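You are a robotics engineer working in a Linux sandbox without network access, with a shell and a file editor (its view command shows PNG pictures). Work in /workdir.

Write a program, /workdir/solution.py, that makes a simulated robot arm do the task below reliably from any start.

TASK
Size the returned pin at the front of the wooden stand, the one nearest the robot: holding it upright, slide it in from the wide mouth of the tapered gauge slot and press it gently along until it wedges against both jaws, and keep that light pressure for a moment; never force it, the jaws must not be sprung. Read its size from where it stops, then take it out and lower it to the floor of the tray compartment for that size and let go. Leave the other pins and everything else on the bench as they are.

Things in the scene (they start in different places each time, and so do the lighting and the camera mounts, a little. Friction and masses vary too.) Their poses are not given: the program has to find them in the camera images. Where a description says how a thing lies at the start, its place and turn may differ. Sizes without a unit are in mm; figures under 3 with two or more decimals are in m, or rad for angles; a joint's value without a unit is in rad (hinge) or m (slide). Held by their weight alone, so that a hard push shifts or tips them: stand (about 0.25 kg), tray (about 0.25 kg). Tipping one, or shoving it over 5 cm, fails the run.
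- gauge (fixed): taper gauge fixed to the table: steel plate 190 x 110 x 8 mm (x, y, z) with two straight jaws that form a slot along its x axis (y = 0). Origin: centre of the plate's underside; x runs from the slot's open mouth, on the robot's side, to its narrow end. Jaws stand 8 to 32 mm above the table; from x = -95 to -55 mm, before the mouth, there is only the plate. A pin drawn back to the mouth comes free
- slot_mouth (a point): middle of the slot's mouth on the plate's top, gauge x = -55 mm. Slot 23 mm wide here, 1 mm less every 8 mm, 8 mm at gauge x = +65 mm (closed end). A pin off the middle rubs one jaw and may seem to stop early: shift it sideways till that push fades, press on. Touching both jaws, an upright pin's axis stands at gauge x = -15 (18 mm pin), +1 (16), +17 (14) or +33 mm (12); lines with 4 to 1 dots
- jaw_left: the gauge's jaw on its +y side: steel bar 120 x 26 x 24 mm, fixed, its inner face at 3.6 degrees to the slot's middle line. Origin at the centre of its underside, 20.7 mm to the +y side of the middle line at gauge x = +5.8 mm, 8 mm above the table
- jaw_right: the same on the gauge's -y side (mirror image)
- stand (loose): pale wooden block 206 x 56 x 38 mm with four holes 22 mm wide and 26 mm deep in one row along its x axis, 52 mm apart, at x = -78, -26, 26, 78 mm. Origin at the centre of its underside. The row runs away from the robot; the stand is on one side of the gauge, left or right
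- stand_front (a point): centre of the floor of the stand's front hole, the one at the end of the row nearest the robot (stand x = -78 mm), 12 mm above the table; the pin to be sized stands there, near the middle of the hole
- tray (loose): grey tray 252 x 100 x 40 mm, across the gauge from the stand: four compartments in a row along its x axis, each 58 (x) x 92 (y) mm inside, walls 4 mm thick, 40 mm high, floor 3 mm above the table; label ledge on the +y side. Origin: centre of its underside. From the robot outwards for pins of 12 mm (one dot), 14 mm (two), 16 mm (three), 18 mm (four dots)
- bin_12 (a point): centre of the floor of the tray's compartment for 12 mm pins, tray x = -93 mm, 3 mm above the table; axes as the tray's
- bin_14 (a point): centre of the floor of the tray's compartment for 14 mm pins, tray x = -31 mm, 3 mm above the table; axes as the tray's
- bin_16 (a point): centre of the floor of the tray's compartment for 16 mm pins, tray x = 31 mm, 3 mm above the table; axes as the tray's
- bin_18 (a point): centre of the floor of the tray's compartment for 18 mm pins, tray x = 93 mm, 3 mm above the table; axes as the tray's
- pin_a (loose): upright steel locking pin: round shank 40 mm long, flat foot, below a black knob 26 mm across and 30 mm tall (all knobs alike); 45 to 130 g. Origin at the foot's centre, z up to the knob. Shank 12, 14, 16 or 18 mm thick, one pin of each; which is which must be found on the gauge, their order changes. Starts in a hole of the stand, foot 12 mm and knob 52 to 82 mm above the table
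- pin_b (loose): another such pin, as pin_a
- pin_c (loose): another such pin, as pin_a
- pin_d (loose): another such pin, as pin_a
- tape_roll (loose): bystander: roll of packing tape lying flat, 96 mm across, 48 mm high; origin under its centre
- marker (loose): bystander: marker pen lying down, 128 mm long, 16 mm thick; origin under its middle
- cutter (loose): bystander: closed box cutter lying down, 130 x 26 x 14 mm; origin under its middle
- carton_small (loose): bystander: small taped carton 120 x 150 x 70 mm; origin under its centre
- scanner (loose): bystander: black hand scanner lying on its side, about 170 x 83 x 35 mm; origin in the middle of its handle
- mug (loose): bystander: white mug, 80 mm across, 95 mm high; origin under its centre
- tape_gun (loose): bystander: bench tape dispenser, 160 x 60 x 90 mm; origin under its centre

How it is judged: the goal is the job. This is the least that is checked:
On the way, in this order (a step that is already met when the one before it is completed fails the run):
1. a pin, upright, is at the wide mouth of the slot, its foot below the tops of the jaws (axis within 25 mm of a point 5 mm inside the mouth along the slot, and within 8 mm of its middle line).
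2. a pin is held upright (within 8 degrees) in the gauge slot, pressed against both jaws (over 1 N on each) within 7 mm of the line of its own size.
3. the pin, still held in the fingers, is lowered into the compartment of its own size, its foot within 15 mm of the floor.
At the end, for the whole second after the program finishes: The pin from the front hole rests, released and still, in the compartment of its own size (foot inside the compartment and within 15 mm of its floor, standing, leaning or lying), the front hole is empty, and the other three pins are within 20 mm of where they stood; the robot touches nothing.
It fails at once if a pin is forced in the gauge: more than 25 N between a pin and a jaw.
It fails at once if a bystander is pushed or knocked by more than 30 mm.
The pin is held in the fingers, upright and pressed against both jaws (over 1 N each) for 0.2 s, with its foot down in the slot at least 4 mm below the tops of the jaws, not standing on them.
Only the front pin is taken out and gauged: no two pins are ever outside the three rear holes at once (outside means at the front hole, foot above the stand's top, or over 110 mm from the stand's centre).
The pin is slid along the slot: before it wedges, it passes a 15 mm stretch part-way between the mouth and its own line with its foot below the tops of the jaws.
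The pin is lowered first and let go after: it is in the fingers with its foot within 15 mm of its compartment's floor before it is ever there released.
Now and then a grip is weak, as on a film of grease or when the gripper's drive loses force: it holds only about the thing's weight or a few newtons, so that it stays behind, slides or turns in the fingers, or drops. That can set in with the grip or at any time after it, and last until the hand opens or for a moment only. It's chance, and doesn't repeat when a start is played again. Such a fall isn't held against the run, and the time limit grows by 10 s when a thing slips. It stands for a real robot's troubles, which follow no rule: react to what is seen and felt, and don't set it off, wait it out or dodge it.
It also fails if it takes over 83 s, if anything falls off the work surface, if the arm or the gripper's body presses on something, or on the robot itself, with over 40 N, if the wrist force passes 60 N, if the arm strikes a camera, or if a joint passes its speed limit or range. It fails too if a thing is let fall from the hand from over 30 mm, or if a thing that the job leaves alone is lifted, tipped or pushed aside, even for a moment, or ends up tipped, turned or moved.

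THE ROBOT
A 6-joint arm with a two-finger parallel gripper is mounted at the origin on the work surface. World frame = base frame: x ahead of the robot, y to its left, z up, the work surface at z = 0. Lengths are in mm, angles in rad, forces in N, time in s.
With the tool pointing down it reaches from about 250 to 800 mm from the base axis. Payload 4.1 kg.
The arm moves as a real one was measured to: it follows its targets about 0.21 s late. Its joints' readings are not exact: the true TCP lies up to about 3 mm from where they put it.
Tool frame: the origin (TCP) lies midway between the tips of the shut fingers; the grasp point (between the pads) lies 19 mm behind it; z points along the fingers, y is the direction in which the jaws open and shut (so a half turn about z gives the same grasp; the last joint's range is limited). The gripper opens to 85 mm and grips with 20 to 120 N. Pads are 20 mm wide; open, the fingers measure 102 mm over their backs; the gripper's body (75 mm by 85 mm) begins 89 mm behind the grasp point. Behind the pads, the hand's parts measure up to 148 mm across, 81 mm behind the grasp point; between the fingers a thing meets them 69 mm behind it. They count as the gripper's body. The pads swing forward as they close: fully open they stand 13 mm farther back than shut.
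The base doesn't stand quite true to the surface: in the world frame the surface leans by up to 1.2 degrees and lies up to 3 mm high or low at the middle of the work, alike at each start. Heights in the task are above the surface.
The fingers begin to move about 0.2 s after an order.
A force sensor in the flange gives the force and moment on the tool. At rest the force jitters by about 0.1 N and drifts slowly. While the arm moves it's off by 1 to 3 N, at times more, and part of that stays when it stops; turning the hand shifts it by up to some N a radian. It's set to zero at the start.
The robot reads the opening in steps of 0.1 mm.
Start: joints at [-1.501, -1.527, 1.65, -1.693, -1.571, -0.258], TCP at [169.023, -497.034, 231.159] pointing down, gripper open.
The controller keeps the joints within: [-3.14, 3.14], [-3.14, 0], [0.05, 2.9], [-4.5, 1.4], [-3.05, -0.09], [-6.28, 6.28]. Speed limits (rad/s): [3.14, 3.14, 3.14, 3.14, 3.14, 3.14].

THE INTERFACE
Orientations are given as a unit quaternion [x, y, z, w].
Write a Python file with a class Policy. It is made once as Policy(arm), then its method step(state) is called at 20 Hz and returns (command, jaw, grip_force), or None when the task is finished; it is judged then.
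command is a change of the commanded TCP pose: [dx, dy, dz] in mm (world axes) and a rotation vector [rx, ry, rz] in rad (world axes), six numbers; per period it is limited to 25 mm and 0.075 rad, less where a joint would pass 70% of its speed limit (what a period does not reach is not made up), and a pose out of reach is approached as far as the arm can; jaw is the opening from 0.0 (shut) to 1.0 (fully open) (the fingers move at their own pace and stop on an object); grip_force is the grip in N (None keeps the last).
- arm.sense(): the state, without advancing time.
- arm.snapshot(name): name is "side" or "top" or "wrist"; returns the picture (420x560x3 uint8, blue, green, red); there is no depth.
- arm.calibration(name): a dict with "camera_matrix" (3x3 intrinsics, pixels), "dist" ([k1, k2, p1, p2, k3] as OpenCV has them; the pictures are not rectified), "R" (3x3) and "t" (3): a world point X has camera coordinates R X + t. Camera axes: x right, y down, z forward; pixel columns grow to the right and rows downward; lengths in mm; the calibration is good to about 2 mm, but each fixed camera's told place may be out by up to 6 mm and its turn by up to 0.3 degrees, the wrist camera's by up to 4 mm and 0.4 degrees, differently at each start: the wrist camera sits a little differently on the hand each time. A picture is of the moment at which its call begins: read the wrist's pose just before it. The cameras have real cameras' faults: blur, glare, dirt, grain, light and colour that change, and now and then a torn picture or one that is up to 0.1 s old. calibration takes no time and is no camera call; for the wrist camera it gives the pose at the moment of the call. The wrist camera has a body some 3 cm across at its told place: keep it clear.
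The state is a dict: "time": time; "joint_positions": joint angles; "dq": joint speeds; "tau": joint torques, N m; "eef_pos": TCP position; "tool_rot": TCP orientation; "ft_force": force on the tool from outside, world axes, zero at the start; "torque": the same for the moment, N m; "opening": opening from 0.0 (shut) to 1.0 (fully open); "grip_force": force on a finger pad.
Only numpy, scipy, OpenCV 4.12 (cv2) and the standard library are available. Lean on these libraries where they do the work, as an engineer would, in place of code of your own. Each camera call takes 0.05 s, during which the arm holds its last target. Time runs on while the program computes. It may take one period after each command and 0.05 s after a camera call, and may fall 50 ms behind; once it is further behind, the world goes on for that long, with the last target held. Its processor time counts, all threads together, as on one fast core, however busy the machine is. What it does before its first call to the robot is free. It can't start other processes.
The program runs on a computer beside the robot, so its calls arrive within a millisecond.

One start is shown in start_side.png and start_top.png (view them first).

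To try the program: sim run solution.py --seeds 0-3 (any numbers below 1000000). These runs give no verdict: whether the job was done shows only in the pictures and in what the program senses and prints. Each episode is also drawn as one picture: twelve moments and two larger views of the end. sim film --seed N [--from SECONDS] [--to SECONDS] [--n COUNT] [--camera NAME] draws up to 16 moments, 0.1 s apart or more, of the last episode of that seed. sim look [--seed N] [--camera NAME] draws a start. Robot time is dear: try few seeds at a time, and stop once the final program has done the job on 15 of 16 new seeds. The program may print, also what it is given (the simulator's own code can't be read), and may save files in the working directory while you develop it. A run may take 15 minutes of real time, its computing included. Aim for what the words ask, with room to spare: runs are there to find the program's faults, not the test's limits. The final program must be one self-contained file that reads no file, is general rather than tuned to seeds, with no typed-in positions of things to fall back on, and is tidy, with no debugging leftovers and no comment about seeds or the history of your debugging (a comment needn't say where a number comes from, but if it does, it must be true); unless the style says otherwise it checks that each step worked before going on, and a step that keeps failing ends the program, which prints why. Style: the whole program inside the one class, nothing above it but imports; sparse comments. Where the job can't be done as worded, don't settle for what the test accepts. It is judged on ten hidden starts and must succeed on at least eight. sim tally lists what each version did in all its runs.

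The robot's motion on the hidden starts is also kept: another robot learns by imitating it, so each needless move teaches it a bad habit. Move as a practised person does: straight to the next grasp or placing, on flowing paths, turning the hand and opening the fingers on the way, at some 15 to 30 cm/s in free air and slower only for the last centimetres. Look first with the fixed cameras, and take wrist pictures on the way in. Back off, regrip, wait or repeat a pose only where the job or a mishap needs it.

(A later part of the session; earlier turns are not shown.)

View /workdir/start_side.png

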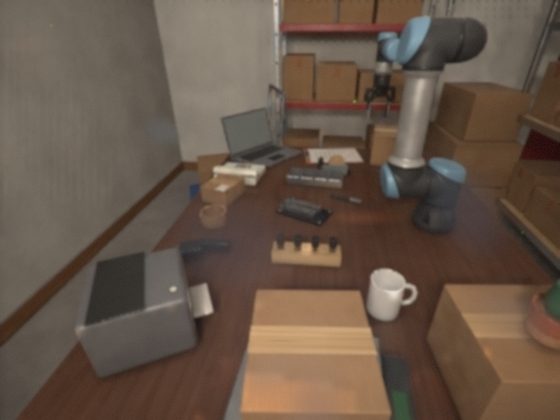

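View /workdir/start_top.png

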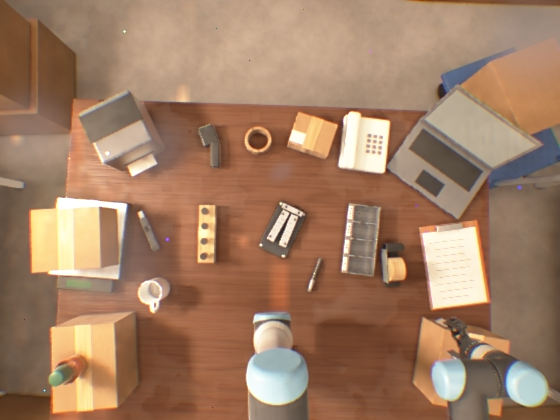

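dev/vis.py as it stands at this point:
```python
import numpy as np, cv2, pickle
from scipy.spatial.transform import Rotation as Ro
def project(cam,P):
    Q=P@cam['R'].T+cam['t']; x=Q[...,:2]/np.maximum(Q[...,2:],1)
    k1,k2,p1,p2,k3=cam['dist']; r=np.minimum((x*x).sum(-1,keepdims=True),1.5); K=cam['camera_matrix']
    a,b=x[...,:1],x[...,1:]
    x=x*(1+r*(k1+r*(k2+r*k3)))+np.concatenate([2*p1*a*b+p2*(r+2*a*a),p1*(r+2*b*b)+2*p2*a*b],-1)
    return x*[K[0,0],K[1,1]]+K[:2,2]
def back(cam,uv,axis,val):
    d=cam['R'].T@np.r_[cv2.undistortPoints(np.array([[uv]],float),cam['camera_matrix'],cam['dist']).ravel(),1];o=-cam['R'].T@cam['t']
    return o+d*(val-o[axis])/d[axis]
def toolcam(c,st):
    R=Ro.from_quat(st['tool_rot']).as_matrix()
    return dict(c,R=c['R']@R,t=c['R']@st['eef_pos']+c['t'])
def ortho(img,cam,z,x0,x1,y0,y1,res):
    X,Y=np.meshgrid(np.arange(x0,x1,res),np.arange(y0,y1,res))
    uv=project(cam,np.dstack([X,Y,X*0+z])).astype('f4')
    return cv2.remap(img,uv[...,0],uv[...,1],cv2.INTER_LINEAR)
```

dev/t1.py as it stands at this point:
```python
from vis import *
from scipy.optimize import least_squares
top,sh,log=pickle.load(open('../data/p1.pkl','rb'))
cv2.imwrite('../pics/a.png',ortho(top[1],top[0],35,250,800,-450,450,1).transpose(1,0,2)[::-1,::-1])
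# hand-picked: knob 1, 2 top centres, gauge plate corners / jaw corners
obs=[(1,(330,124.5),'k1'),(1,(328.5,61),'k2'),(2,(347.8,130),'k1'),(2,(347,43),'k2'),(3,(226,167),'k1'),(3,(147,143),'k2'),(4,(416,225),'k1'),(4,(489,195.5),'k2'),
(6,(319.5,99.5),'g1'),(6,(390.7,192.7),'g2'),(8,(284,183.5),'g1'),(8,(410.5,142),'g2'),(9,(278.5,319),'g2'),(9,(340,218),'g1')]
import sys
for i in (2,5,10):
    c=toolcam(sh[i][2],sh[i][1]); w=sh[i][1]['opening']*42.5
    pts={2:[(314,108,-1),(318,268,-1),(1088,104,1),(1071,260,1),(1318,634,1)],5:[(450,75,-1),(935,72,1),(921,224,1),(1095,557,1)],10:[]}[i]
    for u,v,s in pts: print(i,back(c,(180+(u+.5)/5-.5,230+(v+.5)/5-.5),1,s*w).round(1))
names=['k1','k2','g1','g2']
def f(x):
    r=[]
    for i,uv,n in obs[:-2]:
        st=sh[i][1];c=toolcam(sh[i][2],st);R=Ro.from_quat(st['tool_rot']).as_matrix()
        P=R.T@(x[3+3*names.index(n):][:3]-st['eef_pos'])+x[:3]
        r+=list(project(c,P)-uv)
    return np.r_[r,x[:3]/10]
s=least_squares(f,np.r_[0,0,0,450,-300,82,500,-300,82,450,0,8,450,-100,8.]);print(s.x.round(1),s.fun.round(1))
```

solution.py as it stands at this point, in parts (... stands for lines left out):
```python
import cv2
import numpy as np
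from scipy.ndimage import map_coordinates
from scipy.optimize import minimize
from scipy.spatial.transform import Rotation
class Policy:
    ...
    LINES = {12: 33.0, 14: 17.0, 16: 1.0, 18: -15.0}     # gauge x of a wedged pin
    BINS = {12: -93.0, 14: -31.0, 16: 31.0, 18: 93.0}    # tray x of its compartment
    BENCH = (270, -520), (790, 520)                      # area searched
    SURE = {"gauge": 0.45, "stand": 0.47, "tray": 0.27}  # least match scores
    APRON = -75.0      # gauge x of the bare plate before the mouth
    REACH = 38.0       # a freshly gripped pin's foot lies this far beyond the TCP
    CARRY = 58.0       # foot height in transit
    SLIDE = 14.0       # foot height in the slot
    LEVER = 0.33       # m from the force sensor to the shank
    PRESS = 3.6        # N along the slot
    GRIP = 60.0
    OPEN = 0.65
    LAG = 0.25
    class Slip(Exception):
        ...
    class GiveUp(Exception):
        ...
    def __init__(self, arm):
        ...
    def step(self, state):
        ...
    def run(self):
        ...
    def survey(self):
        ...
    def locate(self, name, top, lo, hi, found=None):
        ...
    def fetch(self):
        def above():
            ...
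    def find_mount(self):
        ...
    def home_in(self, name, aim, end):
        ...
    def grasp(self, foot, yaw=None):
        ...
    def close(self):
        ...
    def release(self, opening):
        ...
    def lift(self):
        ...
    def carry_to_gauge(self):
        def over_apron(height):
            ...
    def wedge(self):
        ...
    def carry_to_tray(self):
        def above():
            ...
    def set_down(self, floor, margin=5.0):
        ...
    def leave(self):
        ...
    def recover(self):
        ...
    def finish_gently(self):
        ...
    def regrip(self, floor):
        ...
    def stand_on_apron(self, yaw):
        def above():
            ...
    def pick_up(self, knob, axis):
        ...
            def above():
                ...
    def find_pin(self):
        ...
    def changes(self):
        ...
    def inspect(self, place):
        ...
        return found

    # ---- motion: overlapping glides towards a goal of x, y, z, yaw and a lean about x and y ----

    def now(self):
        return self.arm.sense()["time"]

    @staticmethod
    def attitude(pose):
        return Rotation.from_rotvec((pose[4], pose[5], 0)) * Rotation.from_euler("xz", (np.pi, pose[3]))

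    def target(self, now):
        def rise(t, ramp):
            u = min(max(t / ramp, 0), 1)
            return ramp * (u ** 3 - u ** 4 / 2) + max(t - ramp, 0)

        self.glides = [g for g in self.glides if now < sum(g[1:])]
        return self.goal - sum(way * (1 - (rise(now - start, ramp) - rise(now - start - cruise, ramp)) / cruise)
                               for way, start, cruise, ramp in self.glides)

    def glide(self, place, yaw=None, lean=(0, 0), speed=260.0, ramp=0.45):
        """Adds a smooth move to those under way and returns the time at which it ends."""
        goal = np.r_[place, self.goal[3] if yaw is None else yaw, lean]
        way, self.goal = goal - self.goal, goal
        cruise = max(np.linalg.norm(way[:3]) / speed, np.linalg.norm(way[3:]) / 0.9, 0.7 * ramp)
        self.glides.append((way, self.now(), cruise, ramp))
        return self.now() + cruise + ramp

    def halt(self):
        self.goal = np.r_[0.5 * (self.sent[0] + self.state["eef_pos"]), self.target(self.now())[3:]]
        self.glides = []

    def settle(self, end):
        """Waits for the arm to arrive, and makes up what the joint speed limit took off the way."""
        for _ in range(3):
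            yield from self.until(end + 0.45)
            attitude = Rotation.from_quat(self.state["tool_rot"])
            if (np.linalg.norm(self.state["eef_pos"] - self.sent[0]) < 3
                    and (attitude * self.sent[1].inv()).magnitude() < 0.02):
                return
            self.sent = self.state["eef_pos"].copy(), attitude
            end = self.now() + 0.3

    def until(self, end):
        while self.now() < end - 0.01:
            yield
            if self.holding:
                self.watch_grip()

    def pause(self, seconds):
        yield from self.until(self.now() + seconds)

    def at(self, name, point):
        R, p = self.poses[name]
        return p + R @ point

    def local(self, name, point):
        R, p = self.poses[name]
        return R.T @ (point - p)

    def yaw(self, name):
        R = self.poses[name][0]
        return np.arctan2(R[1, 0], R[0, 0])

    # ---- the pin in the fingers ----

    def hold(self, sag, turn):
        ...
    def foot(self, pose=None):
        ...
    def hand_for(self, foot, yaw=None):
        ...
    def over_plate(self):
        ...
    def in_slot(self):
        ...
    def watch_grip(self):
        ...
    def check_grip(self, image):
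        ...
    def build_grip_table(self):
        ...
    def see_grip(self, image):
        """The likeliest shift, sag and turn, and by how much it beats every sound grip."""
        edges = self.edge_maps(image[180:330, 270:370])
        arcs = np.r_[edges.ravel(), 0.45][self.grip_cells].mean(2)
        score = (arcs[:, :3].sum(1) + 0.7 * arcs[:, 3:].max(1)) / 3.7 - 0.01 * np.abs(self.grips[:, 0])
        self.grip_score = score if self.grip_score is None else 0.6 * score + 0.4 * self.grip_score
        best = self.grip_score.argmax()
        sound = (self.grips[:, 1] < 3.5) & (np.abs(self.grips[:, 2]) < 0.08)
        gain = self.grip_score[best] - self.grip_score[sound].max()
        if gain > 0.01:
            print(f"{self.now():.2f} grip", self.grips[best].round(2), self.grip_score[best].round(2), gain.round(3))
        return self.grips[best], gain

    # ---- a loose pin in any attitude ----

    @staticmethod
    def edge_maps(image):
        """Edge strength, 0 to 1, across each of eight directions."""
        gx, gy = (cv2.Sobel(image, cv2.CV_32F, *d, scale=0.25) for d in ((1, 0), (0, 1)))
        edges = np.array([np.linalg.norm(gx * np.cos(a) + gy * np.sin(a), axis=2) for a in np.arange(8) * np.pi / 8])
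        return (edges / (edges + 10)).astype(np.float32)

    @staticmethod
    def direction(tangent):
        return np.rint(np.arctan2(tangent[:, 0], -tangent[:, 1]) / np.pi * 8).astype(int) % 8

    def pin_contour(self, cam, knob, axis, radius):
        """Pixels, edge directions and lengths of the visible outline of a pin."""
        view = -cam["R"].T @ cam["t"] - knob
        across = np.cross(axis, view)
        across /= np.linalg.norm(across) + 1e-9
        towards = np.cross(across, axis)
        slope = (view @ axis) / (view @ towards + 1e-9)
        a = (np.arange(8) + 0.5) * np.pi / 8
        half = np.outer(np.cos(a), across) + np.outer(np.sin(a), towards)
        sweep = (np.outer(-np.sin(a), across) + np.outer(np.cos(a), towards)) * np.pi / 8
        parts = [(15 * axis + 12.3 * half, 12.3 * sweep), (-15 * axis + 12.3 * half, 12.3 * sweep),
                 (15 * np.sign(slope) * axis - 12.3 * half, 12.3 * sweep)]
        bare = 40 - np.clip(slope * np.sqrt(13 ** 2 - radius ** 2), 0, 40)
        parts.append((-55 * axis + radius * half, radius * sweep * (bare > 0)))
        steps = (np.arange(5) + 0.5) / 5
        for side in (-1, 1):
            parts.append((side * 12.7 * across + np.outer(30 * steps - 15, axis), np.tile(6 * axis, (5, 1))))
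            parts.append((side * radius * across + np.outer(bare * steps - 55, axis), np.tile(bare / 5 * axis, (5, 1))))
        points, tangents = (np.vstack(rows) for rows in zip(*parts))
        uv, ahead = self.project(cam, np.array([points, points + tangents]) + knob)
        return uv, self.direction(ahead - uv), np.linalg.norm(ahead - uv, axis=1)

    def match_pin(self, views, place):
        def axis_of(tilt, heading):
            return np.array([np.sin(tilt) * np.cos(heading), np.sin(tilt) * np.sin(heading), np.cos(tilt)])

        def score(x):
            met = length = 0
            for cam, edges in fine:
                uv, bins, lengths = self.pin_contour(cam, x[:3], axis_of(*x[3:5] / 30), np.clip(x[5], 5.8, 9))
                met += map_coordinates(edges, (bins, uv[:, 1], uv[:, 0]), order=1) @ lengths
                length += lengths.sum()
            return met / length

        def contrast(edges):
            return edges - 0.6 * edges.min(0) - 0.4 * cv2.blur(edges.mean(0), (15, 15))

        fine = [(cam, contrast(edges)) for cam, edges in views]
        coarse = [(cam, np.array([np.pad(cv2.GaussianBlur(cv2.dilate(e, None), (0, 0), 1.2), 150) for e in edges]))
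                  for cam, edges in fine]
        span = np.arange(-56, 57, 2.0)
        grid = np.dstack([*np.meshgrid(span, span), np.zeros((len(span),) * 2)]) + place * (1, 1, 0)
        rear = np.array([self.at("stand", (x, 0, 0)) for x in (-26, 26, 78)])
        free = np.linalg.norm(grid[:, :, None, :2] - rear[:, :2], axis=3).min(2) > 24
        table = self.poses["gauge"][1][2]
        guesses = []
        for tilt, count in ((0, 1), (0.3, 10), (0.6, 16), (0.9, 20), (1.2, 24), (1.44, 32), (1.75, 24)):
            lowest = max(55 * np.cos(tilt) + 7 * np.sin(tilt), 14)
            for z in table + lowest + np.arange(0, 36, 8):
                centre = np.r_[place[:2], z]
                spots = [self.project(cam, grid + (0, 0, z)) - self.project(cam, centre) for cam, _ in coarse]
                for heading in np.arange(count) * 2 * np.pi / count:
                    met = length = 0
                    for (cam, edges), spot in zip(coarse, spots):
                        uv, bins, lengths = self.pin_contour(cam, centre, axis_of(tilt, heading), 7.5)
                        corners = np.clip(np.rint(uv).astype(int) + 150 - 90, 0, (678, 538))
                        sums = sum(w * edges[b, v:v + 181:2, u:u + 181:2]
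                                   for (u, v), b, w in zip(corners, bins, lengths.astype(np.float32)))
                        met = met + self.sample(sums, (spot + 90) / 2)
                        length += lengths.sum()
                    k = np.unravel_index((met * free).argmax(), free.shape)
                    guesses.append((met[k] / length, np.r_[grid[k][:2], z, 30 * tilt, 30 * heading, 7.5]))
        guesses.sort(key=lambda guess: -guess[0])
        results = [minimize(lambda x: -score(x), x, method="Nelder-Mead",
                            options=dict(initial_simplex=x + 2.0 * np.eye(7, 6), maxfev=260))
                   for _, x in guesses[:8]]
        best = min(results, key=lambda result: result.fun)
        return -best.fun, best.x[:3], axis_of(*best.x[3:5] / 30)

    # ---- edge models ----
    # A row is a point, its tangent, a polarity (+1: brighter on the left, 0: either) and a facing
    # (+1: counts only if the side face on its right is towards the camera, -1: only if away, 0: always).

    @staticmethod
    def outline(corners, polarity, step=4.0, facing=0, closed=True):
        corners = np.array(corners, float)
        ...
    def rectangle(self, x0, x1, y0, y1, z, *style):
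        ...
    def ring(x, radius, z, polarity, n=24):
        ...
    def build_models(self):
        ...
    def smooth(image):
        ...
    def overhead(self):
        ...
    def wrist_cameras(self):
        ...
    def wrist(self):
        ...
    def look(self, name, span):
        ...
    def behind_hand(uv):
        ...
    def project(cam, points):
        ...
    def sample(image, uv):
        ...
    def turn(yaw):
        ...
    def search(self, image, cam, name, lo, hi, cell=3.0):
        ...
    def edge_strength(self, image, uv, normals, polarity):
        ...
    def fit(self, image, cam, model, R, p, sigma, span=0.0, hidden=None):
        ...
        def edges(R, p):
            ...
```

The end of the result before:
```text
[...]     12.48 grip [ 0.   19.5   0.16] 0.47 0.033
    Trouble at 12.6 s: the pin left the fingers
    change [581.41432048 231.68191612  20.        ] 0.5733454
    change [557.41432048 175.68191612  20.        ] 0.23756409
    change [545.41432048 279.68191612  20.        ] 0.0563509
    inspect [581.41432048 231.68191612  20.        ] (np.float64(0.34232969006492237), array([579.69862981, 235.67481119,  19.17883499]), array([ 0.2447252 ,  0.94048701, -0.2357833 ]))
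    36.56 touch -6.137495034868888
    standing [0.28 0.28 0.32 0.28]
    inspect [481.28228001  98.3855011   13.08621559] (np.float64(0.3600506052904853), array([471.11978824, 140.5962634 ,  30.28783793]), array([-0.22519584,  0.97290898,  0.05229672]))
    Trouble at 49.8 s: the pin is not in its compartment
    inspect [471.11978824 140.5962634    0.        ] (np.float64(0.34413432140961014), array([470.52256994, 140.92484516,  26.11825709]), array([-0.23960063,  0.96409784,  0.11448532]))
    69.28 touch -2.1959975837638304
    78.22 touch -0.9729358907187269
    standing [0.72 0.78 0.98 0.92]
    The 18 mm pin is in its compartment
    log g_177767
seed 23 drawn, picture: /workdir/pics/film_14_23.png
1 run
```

```bash
cd /workdir/dev; cat > t7.py <<'E'
from vis import *
import sys,glob,time; sys.path.insert(0,'..')
from solution import Policy
P=Policy(None);rows=[]
for f in sorted(glob.glob('../data/m_*.pkl')):
    if len(sys.argv)>1 and not any(k in f for k in sys.argv[1:]): continue
    cams,sh,place,P.poses,r0=pickle.load(open(f,'rb'))
    ims=[np.median([cv2.imdecode(s[3],1) for s in sh[i:i+3]],0) for i in (0,3)]
    t=time.time();r=P.match_pin([(c,P.edge_maps(P.smooth(i))) for c,i in zip(cams,ims)],place);print(f[8:],round(r0[0],2),round(r[0],3),r[1].round(1),r[2].round(2),round(time.time()-t,1))
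    o=[]
    for c,i in zip(cams,ims):
        u,v=P.project(c,place).astype(int);M=np.array([[2.5,0,250-2.5*u],[0,2.5,200-2.5*v]]);i=cv2.warpAffine(i.astype('u1'),M,(500,400),flags=cv2.INTER_CUBIC)
        for q in P.pin_contour(c,r[1],r[2],7.5)[0]: cv2.circle(i,tuple(np.rint(M@np.r_[q,1]).astype(int).tolist()),1,(0,255,0),-1)
        o.append(i)
    rows.append(np.hstack(o))
if len(rows)%2: rows.append(rows[0]*0)
cv2.imwrite('../pics/a.png',np.vstack([np.hstack(rows[i:i+2]) for i in range(0,len(rows),2)]))
E
python3 t7.py; cd ..; sim film --seed 23 --from 20 --to 42 --n 16 --camera wrist;  sim film --seed 20 --from 16 --to 34 --n 16 --camera side
```

View /workdir/pics/a.png

```text
m_e_176904_16.pkl 0.34 0.341 [414.9  12.3  23.9] [ 0.2  -0.95  0.24] 1.8
m_f_176987_16.pkl 0.31 0.312 [415.5 202.5  16.5] [ 0.13 -0.98  0.15] 1.7
m_f_176987_20.pkl 0.29 0.285 [402.2 278.6  40.8] [0.43 0.45 0.78] 1.7
m_f_176987_25.pkl 0.28 0.275 [420.8 278.5  49.3] [-0.46  0.16  0.87] 1.8
m_g_177767_22.pkl 0.34 0.366 [573.8 240.3  19.9] [0.3  0.95 0.05] 1.8
m_g_177767_49.pkl 0.36 0.362 [471.1 140.6  30.7] [-0.23  0.97  0.06] 1.7
m_g_177767_55.pkl 0.34 0.345 [471.8 141.2  26.6] [-0.19  0.98  0.08] 1.7
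picture: /workdir/pics/part_2_23.png
picture: /workdir/pics/part_3_20.png
```

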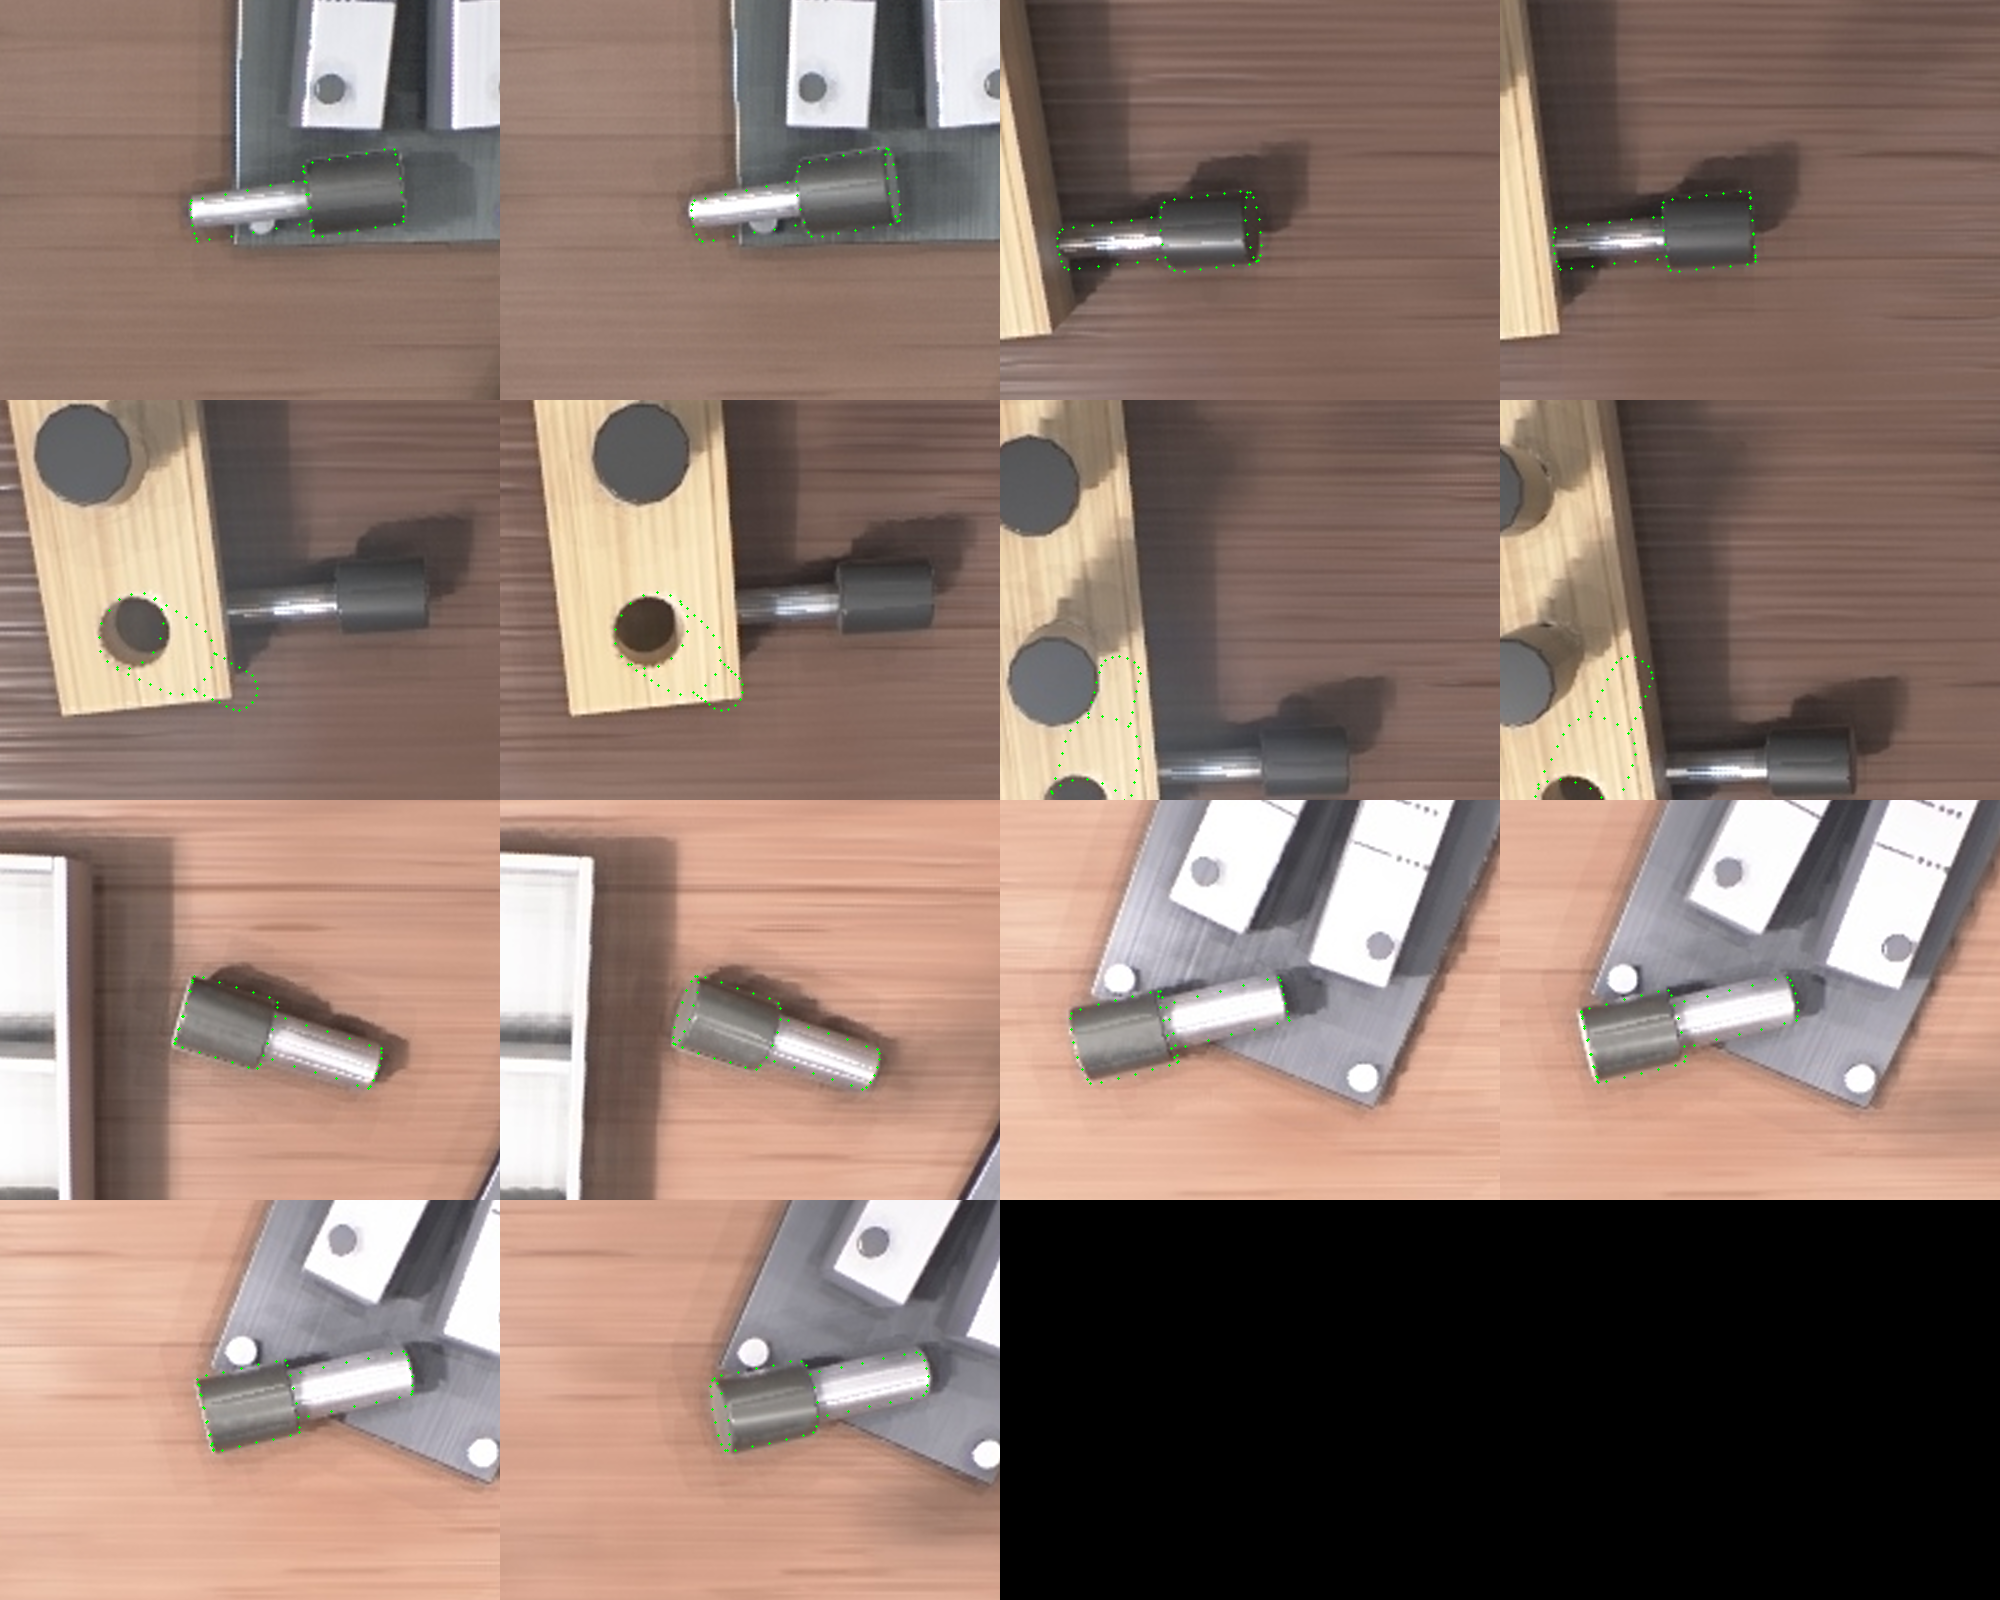

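```bash
cd /workdir; python3 - <<'E'
s=open('solution.py').read()
def between(a,b,new):
    global s
    i=s.index(a);j=s.index(b,i);s=s[:i]+new+s[j:]
def rep(a,b):
    global s
    assert a in s,a
    s=s.replace(a,b)
between("    def match_pin(self","    # ---- edge models",'''    @staticmethod
    def axis_of(tilt, heading):
        return np.array([np.sin(tilt) * np.cos(heading), np.sin(tilt) * np.sin(heading), np.cos(tilt)])

    def outline_maps(self, image):
        """For each direction, how surely a pixel lies on an edge that runs that way and no other."""
        edges = self.edge_maps(image, 4)
        return edges - np.roll(edges, 4, 0)

    def match_pin(self, views, place):
        """Tries every attitude and height near a place, then polishes the best; returns a score and a pose."""
        coarse = [(cam, np.array([np.pad(cv2.GaussianBlur(cv2.dilate(e, None), (0, 0), 1.0), 150) for e in edges]))
                  for cam, edges in views]
        span = np.arange(-56, 57, 2.0)
        grid = np.dstack([*np.meshgrid(span, span), np.zeros((len(span),) * 2)]) + place * (1, 1, 0)
        rear = np.array([self.at("stand", (x, 0, 0)) for x in (-26, 26, 78)])
        free = np.linalg.norm(grid[:, :, None, :2] - rear[:, :2], axis=3).min(2) > 24
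        guesses = []
        for tilt, count in ((0, 1), (0.3, 10), (0.6, 16), (0.9, 20), (1.2, 24), (1.44, 32), (1.75, 24)):
            lowest = self.poses["gauge"][1][2] + max(55 * np.cos(tilt) + 7 * np.sin(tilt), 14)
            for z in lowest + np.arange(0, 36, 7):
                centre = np.r_[place[:2], z]
                spots = [self.project(cam, grid + (0, 0, z)) - self.project(cam, centre) for cam, _ in coarse]
                for heading in np.arange(count) * 2 * np.pi / count:
                    met = length = 0
                    for (cam, edges), spot in zip(coarse, spots):
                        uv, bins, lengths = self.pin_contour(cam, centre, self.axis_of(tilt, heading), 7.5)
                        corners = np.clip(np.rint(uv).astype(int) + 150 - 90, 0, (678, 538))
                        sums = sum(w * edges[b, v:v + 181:2, u:u + 181:2]
                                   for (u, v), b, w in zip(corners, bins, lengths.astype(np.float32)))
                        met = met + self.sample(sums, (spot + 90) / 2)
                        length += lengths.sum()
                    k = np.unravel_index((met * free).argmax(), free.shape)
                    guesses.append((met[k] / length, np.r_[grid[k][:2], z, tilt, heading, 7.5]))
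        guesses.sort(key=lambda guess: -guess[0])
        return self.polish_pin(views, [pose for _, pose in guesses[:8]])

    def polish_pin(self, views, poses):
        """A pose is the knob's centre, the axis' tilt and heading, and the shank's radius."""
        def misfit(pose):
            radius = np.clip(pose[5], 5.8, 9) if self.size is None else self.size / 2
            met = length = 0
            for cam, edges in views:
                uv, bins, lengths = self.pin_contour(cam, pose[:3], self.axis_of(*pose[3:5]), radius)
                met += map_coordinates(edges, (bins, uv[:, 1], uv[:, 0]), order=1) @ lengths
                length += lengths.sum()
            return -met / length

        steps = np.eye(7, 6) * (2, 2, 3, 0.12, 0.06, 1)
        best = min((minimize(misfit, pose, method="Nelder-Mead", options=dict(initial_simplex=pose + steps, maxfev=240))
                    for pose in poses), key=lambda result: result.fun)
        return -best.fun, best.x

''')
rep("def edge_maps(image):","def edge_maps(image, half):")
rep("edges / (edges + 10)","edges / (edges + half)")
rep("self.edge_maps(image[180:330, 270:370])","self.edge_maps(image[180:330, 270:370], 10)")
open('solution.py','w').write(s)
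E
cd dev; sed -i 's/P.edge_maps(P.smooth(i))/P.outline_maps(P.smooth(i))/; s/,place);print(f\[8:\]/,place);r=(r[0],r[1][:3],P.axis_of(*r[1][3:5]),r[1][5]);print(f[8:]/; s/r\[2\],7.5/r[2],np.clip(r[3],5.8,9)/' t7.py; python3 t7.py
python3 -c "
from vis import *
sh,log,m=pickle.load(open('../data/e_176904.pkl','rb'))
for l in log:
  if 20<l['time']<29 and abs(l['ft_force'][2])>3: print(round(l['time'],2),l['eef_pos'].round(1),l['ft_force'].round(1),round(l['opening']*85,1))
"
```

View /workdir/pics/part_3_20.png

```text
m_e_176904_16.pkl 0.34 0.295 [450.   -5.3  20.1] [-1.   -0.02  0.02] 1.9
m_f_176987_16.pkl 0.31 0.34 [433.2 154.2  16.3] [ 0.01  1.   -0.02] 1.9
m_f_176987_20.pkl 0.29 0.302 [396.3 247.   38.7] [-0.01  1.    0.09] 1.9
m_f_176987_25.pkl 0.28 0.315 [469.8 217.4  34.5] [0.01 1.   0.03] 1.9
m_g_177767_22.pkl 0.34 0.347 [629.4 241.6  11.8] [0.02 0.99 0.1 ] 1.8
m_g_177767_49.pkl 0.36 0.278 [506.9  60.4  30.5] [ 0.95 -0.31 -0.  ] 1.8
m_g_177767_55.pkl 0.34 0.291 [529.  129.7  20.3] [-0.9   0.41  0.15] 1.8
20.05 [416.2   8.9  33.1] [-7.4 -7.  35.8] 42.5
20.1 [416.2   8.9  33.1] [-8.  -6.6 35.6] 42.5
20.15 [417.4   8.9  33.6] [13.8 -2.  32.9] 36.7
20.2 [417.4   8.5  33.5] [ 6.2 -8.9 28.2] 29.2
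20.25 [416.9   8.6  33.2] [ 5.  -5.7  9.6] 22.0
20.3 [416.6   8.6  32.9] [ 3.4 -6.6 17.6] 18.1
20.35 [416.5   8.6  32.8] [ 3.2 -7.4 18.4] 18.0
20.4 [416.5   8.6  32.8] [ 3.  -7.1 18.1] 18.0
20.45 [416.4   8.7  32.9] [ 3.2 -7.  17. ] 18.0
20.5 [416.3   8.8  33.1] [ 3.8 -5.6 14.4] 18.0
20.55 [416.2   9.   33.6] [ 4.2 -2.   9.8] 18.0
20.6 [415.9   9.4  34.6] [ 2.7 -0.2  3.7] 18.0
21.05 [415.7   9.3  80.6] [ 1.2 -2.1  3.2] 18.0
21.1 [415.7   9.2  87.9] [ 2.3 -1.8  3.1] 18.0
21.3 [415.8   9.2 117.5] [ 1.2 -0.9  3.1] 18.0
21.35 [415.8   9.2 124.6] [ 0.4 -1.5  3.5] 18.0
21.85 [415.4   8.6 156.3] [ 0.7 -1.3  3.5] 18.0
21.9 [415.4   8.4 156.6] [-0.8 -2.9  3.2] 18.0
22.0 [415.4   7.8 157. ] [-1.1 -3.5  3.5] 18.0
22.05 [415.4   7.5 157. ] [-0.9 -1.7  3.3] 18.0
22.15 [415.4   6.9 157.1] [-1.9 -2.6  3.3] 18.0
22.55 [415.5   4.4 157.4] [-3.5 -4.5  3.5] 18.0
23.75 [415.6  -2.9 157.9] [ -6.5 -11.6  -3.4] 18.0
23.8 [415.6  -3.2 157.9] [ -6.4 -12.9  -3.7] 18.0
23.9 [415.6  -3.9 157.9] [ -5.8 -12.7  -4.4] 18.0
23.95 [415.6  -4.2 157.9] [ -5.5 -13.7  -3.7] 18.0
24.0 [415.6  -4.5 158. ] [ -5.9 -13.6  -4.8] 18.0
24.05 [415.6  -4.8 158. ] [ -4.2 -13.2  -4.9] 18.0
24.1 [415.6  -5.1 158. ] [ -4.7 -14.8  -5.2] 18.0
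24.15 [415.6  -5.4 158. ] [ -3.7 -14.4  -5.3] 18.0
24.2 [415.6  -5.7 158.1] [ -3.8 -12.8  -5.4] 18.0
24.25 [415.6  -6.  158.1] [ -3.6 -14.1  -5.8] 18.0
24.3 [415.6  -6.3 158.1] [ -3.8 -14.3  -6.1] 18.0
24.35 [415.7  -6.6 158.1] [ -4.1 -14.6  -6.5] 18.0
24.4 [415.7  -6.9 158.2] [ -3.4 -14.5  -6.3] 18.0
24.45 [415.7  -7.2 158.2] [ -2.9 -14.1  -6.4] 18.0
24.5 [415.7  -7.6 158.2] [ -3.1 -14.2  -6.7] 18.0
24.55 [415.7  -7.9 158.2] [ -3.6 -14.8  -6.8] 18.0
24.6 [415.7  -8.1 158.2] [ -2.1 -14.9  -6.2] 18.0
24.65 [415.7  -8.4 158.3] [ -1.7 -15.   -7.7] 18.0
24.7 [415.7  -8.8 158.3] [ -1.4 -15.1  -7.3] 18.0
24.75 [415.7  -9.1 158.3] [ -1.3 -16.   -7.8] 18.0
24.8 [415.7  -9.4 158.3] [ -1.8 -15.2  -7.5] 18.0
24.85 [415.7  -9.7 158.3] [ -0.5 -15.5  -8.9] 18.0
24.9 [415.7 -10.  158.1] [ -0.1 -15.5  -8.8] 18.0
24.95 [415.8 -10.2 157.6] [  0.  -15.3  -8. ] 18.0
25.0 [415.8 -10.4 156.7] [  0.2 -16.3  -8.3] 18.0
25.05 [415.8 -10.6 155.1] [  0.2 -15.9  -8.2] 18.0
25.1 [415.8 -10.7 152.8] [  0.1 -15.6  -8.8] 18.0
25.15 [415.9 -10.9 149.7] [  1.5 -14.9  -7.9] 18.0
25.2 [415.9 -11.  146.1] [  1.  -15.3  -8. ] 18.0
25.25 [415.9 -11.  142.1] [  0.8 -15.7  -8.1] 18.0
25.3 [415.9 -11.  138. ] [  1.1 -15.8  -9.2] 18.0
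25.35 [415.9 -11.  134.1] [  1.  -16.3  -9. ] 18.0
25.4 [415.9 -11.  130.7] [  0.6 -15.8  -9.4] 18.0
25.45 [415.9 -11.  128. ] [  1.5 -16.   -8.8] 18.0
25.5 [415.8 -10.9 125.9] [  0.6 -15.9  -7.9] 18.0
25.55 [415.8 -10.9 124.4] [  1.4 -15.7  -8.7] 18.0
25.6 [415.9 -10.9 123.4] [  1.1 -15.7  -9. ] 18.0
25.65 [415.8 -10.9 122.7] [  0.8 -16.   -9. ] 18.0
25.7 [415.8 -10.9 122.2] [  1.6 -15.7  -8.9] 18.0
25.75 [415.8 -10.9 122. ] [  1.4 -15.5  -8.8] 18.0
25.8 [415.9 -10.9 121.8] [  1.4 -15.8  -8.5] 18.0
25.85 [415.8 -10.9 121.7] [  1.3 -16.   -8.9] 18.0
25.9 [415.8 -10.9 121.6] [  1.5 -15.9  -8.5] 18.0
25.95 [415.9 -10.9 121.5] [  1.4 -16.1  -8.3] 18.0
26.0 [415.9 -10.9 121.5] [  1.4 -16.2  -8.7] 18.0
26.05 [415.9 -10.9 121.5] [  1.3 -16.3  -8.6] 18.0
26.1 [415.9 -10.9 121.4] [  1.1 -16.3  -8.6] 18.0
26.15 [415.9 -11.  121.2] [  1.2 -16.3  -8.1] 18.0
26.2 [415.9 -11.  120.5] [  0.3 -16.2  -8.4] 18.0
26.25 [415.9 -11.  119.1] [  0.5 -15.9  -7.8] 18.0
26.3 [415.9 -11.  117. ] [  1.7 -15.4  -7.7] 18.0
26.35 [416. -11. 114.] [  1.2 -15.9  -7.8] 18.0
26.4 [416.  -11.  110.2] [  1.  -16.3  -8.3] 18.0
26.45 [416.  -11.  105.8] [  1.5 -16.   -8.6] 18.0
26.5 [416.  -11.  101.1] [  2.  -15.8  -9.4] 18.0
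26.55 [416.  -11.   96.6] [  1.2 -15.1  -8.2] 18.0
26.6 [416.  -10.9  92.6] [  1.3 -16.2  -8.8] 18.0
26.65 [416.  -10.9  89.3] [  1.2 -15.7  -8.4] 18.0
26.7 [415.9 -10.8  86.7] [  1.4 -15.4  -8.2] 18.0
26.75 [416.  -10.9  84.8] [  1.5 -15.7  -8.9] 18.0
26.8 [416.  -10.9  83.4] [  1.4 -16.3  -8.6] 18.0
26.85 [415.9 -10.8  82.4] [  1.4 -16.1  -8.7] 18.0
26.9 [415.9 -10.8  81.6] [  1.  -16.   -7.9] 18.0
26.95 [415.9 -10.8  80.9] [  0.8 -15.9  -8.3] 18.0
27.0 [415.9 -10.8  80.4] [  0.8 -15.6  -8.2] 18.0
27.05 [415.9 -10.9  79.9] [  0.7 -15.6  -9. ] 18.0
27.1 [416.  -10.8  79.5] [  1.  -15.7  -8.5] 18.0
27.15 [415.9 -10.8  79.1] [  1.  -15.8  -9. ] 18.0
27.2 [415.9 -10.9  78.8] [  0.8 -15.4  -8.8] 18.0
27.25 [416.  -10.9  78.4] [  0.8 -15.4  -8.5] 18.0
27.3 [416.  -10.9  78. ] [  0.5 -15.8  -8.2] 18.0
27.35 [415.9 -10.8  77.7] [  0.8 -15.7  -8.4] 18.0
27.4 [416.  -10.9  77.3] [  0.7 -15.2  -8.3] 18.0
27.45 [415.9 -10.9  77. ] [  0.6 -15.5  -8.7] 18.0
27.5 [416.  -10.9  76.6] [  1.3 -15.8  -8.5] 18.0
27.55 [416.  -10.9  76.3] [  1.1 -15.4  -8.7] 18.0
27.6 [416.  -10.9  75.9] [  1.5 -15.2  -8.6] 18.0
27.65 [416.  -10.9  75.6] [  1.1 -15.4  -9. ] 18.0
27.7 [415.9 -10.8  75.2] [  1.5 -15.   -8.4] 18.0
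27.75 [415.9 -10.9  74.9] [  1.3 -15.   -8.9] 18.0
27.8 [416.  -10.9  74.5] [  1.1 -14.4  -8.7] 18.0
27.85 [416.  -10.9  74.2] [  1.  -14.1  -8.9] 18.0
27.9 [416.  -10.9  73.8] [  1.3 -14.7  -8.5] 18.0
27.95 [415.9 -10.8  73.5] [  1.1 -15.   -8.6] 18.0
28.0 [415.9 -10.9  73.1] [  1.1 -15.5  -8.8] 18.0
28.05 [416.  -10.9  72.8] [  1.2 -15.2  -8.4] 18.0
28.1 [416.  -10.8  72.4] [  1.4 -16.   -6.1] 18.0
28.3 [416.  -10.8  72.3] [  1.2 -15.8  -3.3] 18.0
28.35 [416.  -10.8  72.3] [  2.2 -15.8  -7.4] 23.9
28.4 [416.  -10.9  72.3] [  2.2 -15.7  -7.1] 31.3
28.45 [416.  -10.8  72.3] [  1.9 -15.2  -7. ] 38.7
28.5 [416.  -10.8  72.4] [  2.1 -15.3  -7.3] 45.8
28.55 [416.  -10.8  72.4] [  2.  -15.1  -7.3] 46.8
28.6 [416.  -10.9  72.4] [  2.1 -15.1  -7.3] 46.8
28.65 [416.  -10.8  72.4] [  2.2 -15.   -7.5] 46.8
28.7 [415.9 -10.8  72.4] [  2.1 -14.9  -7.5] 46.8
28.75 [416.  -10.9  72.4] [  2.1 -15.1  -7.3] 46.8
28.8 [415.9 -10.8  72.4] [  2.1 -14.9  -7.8] 46.8
28.85 [416.  -10.8  72.4] [  2.  -14.9  -7.9] 46.8
28.9 [415.9 -10.8  72.5] [  2.  -15.2  -7.8] 46.8
28.95 [415.9 -10.8  72.6] [  0.9 -15.1  -7.9] 46.8
```

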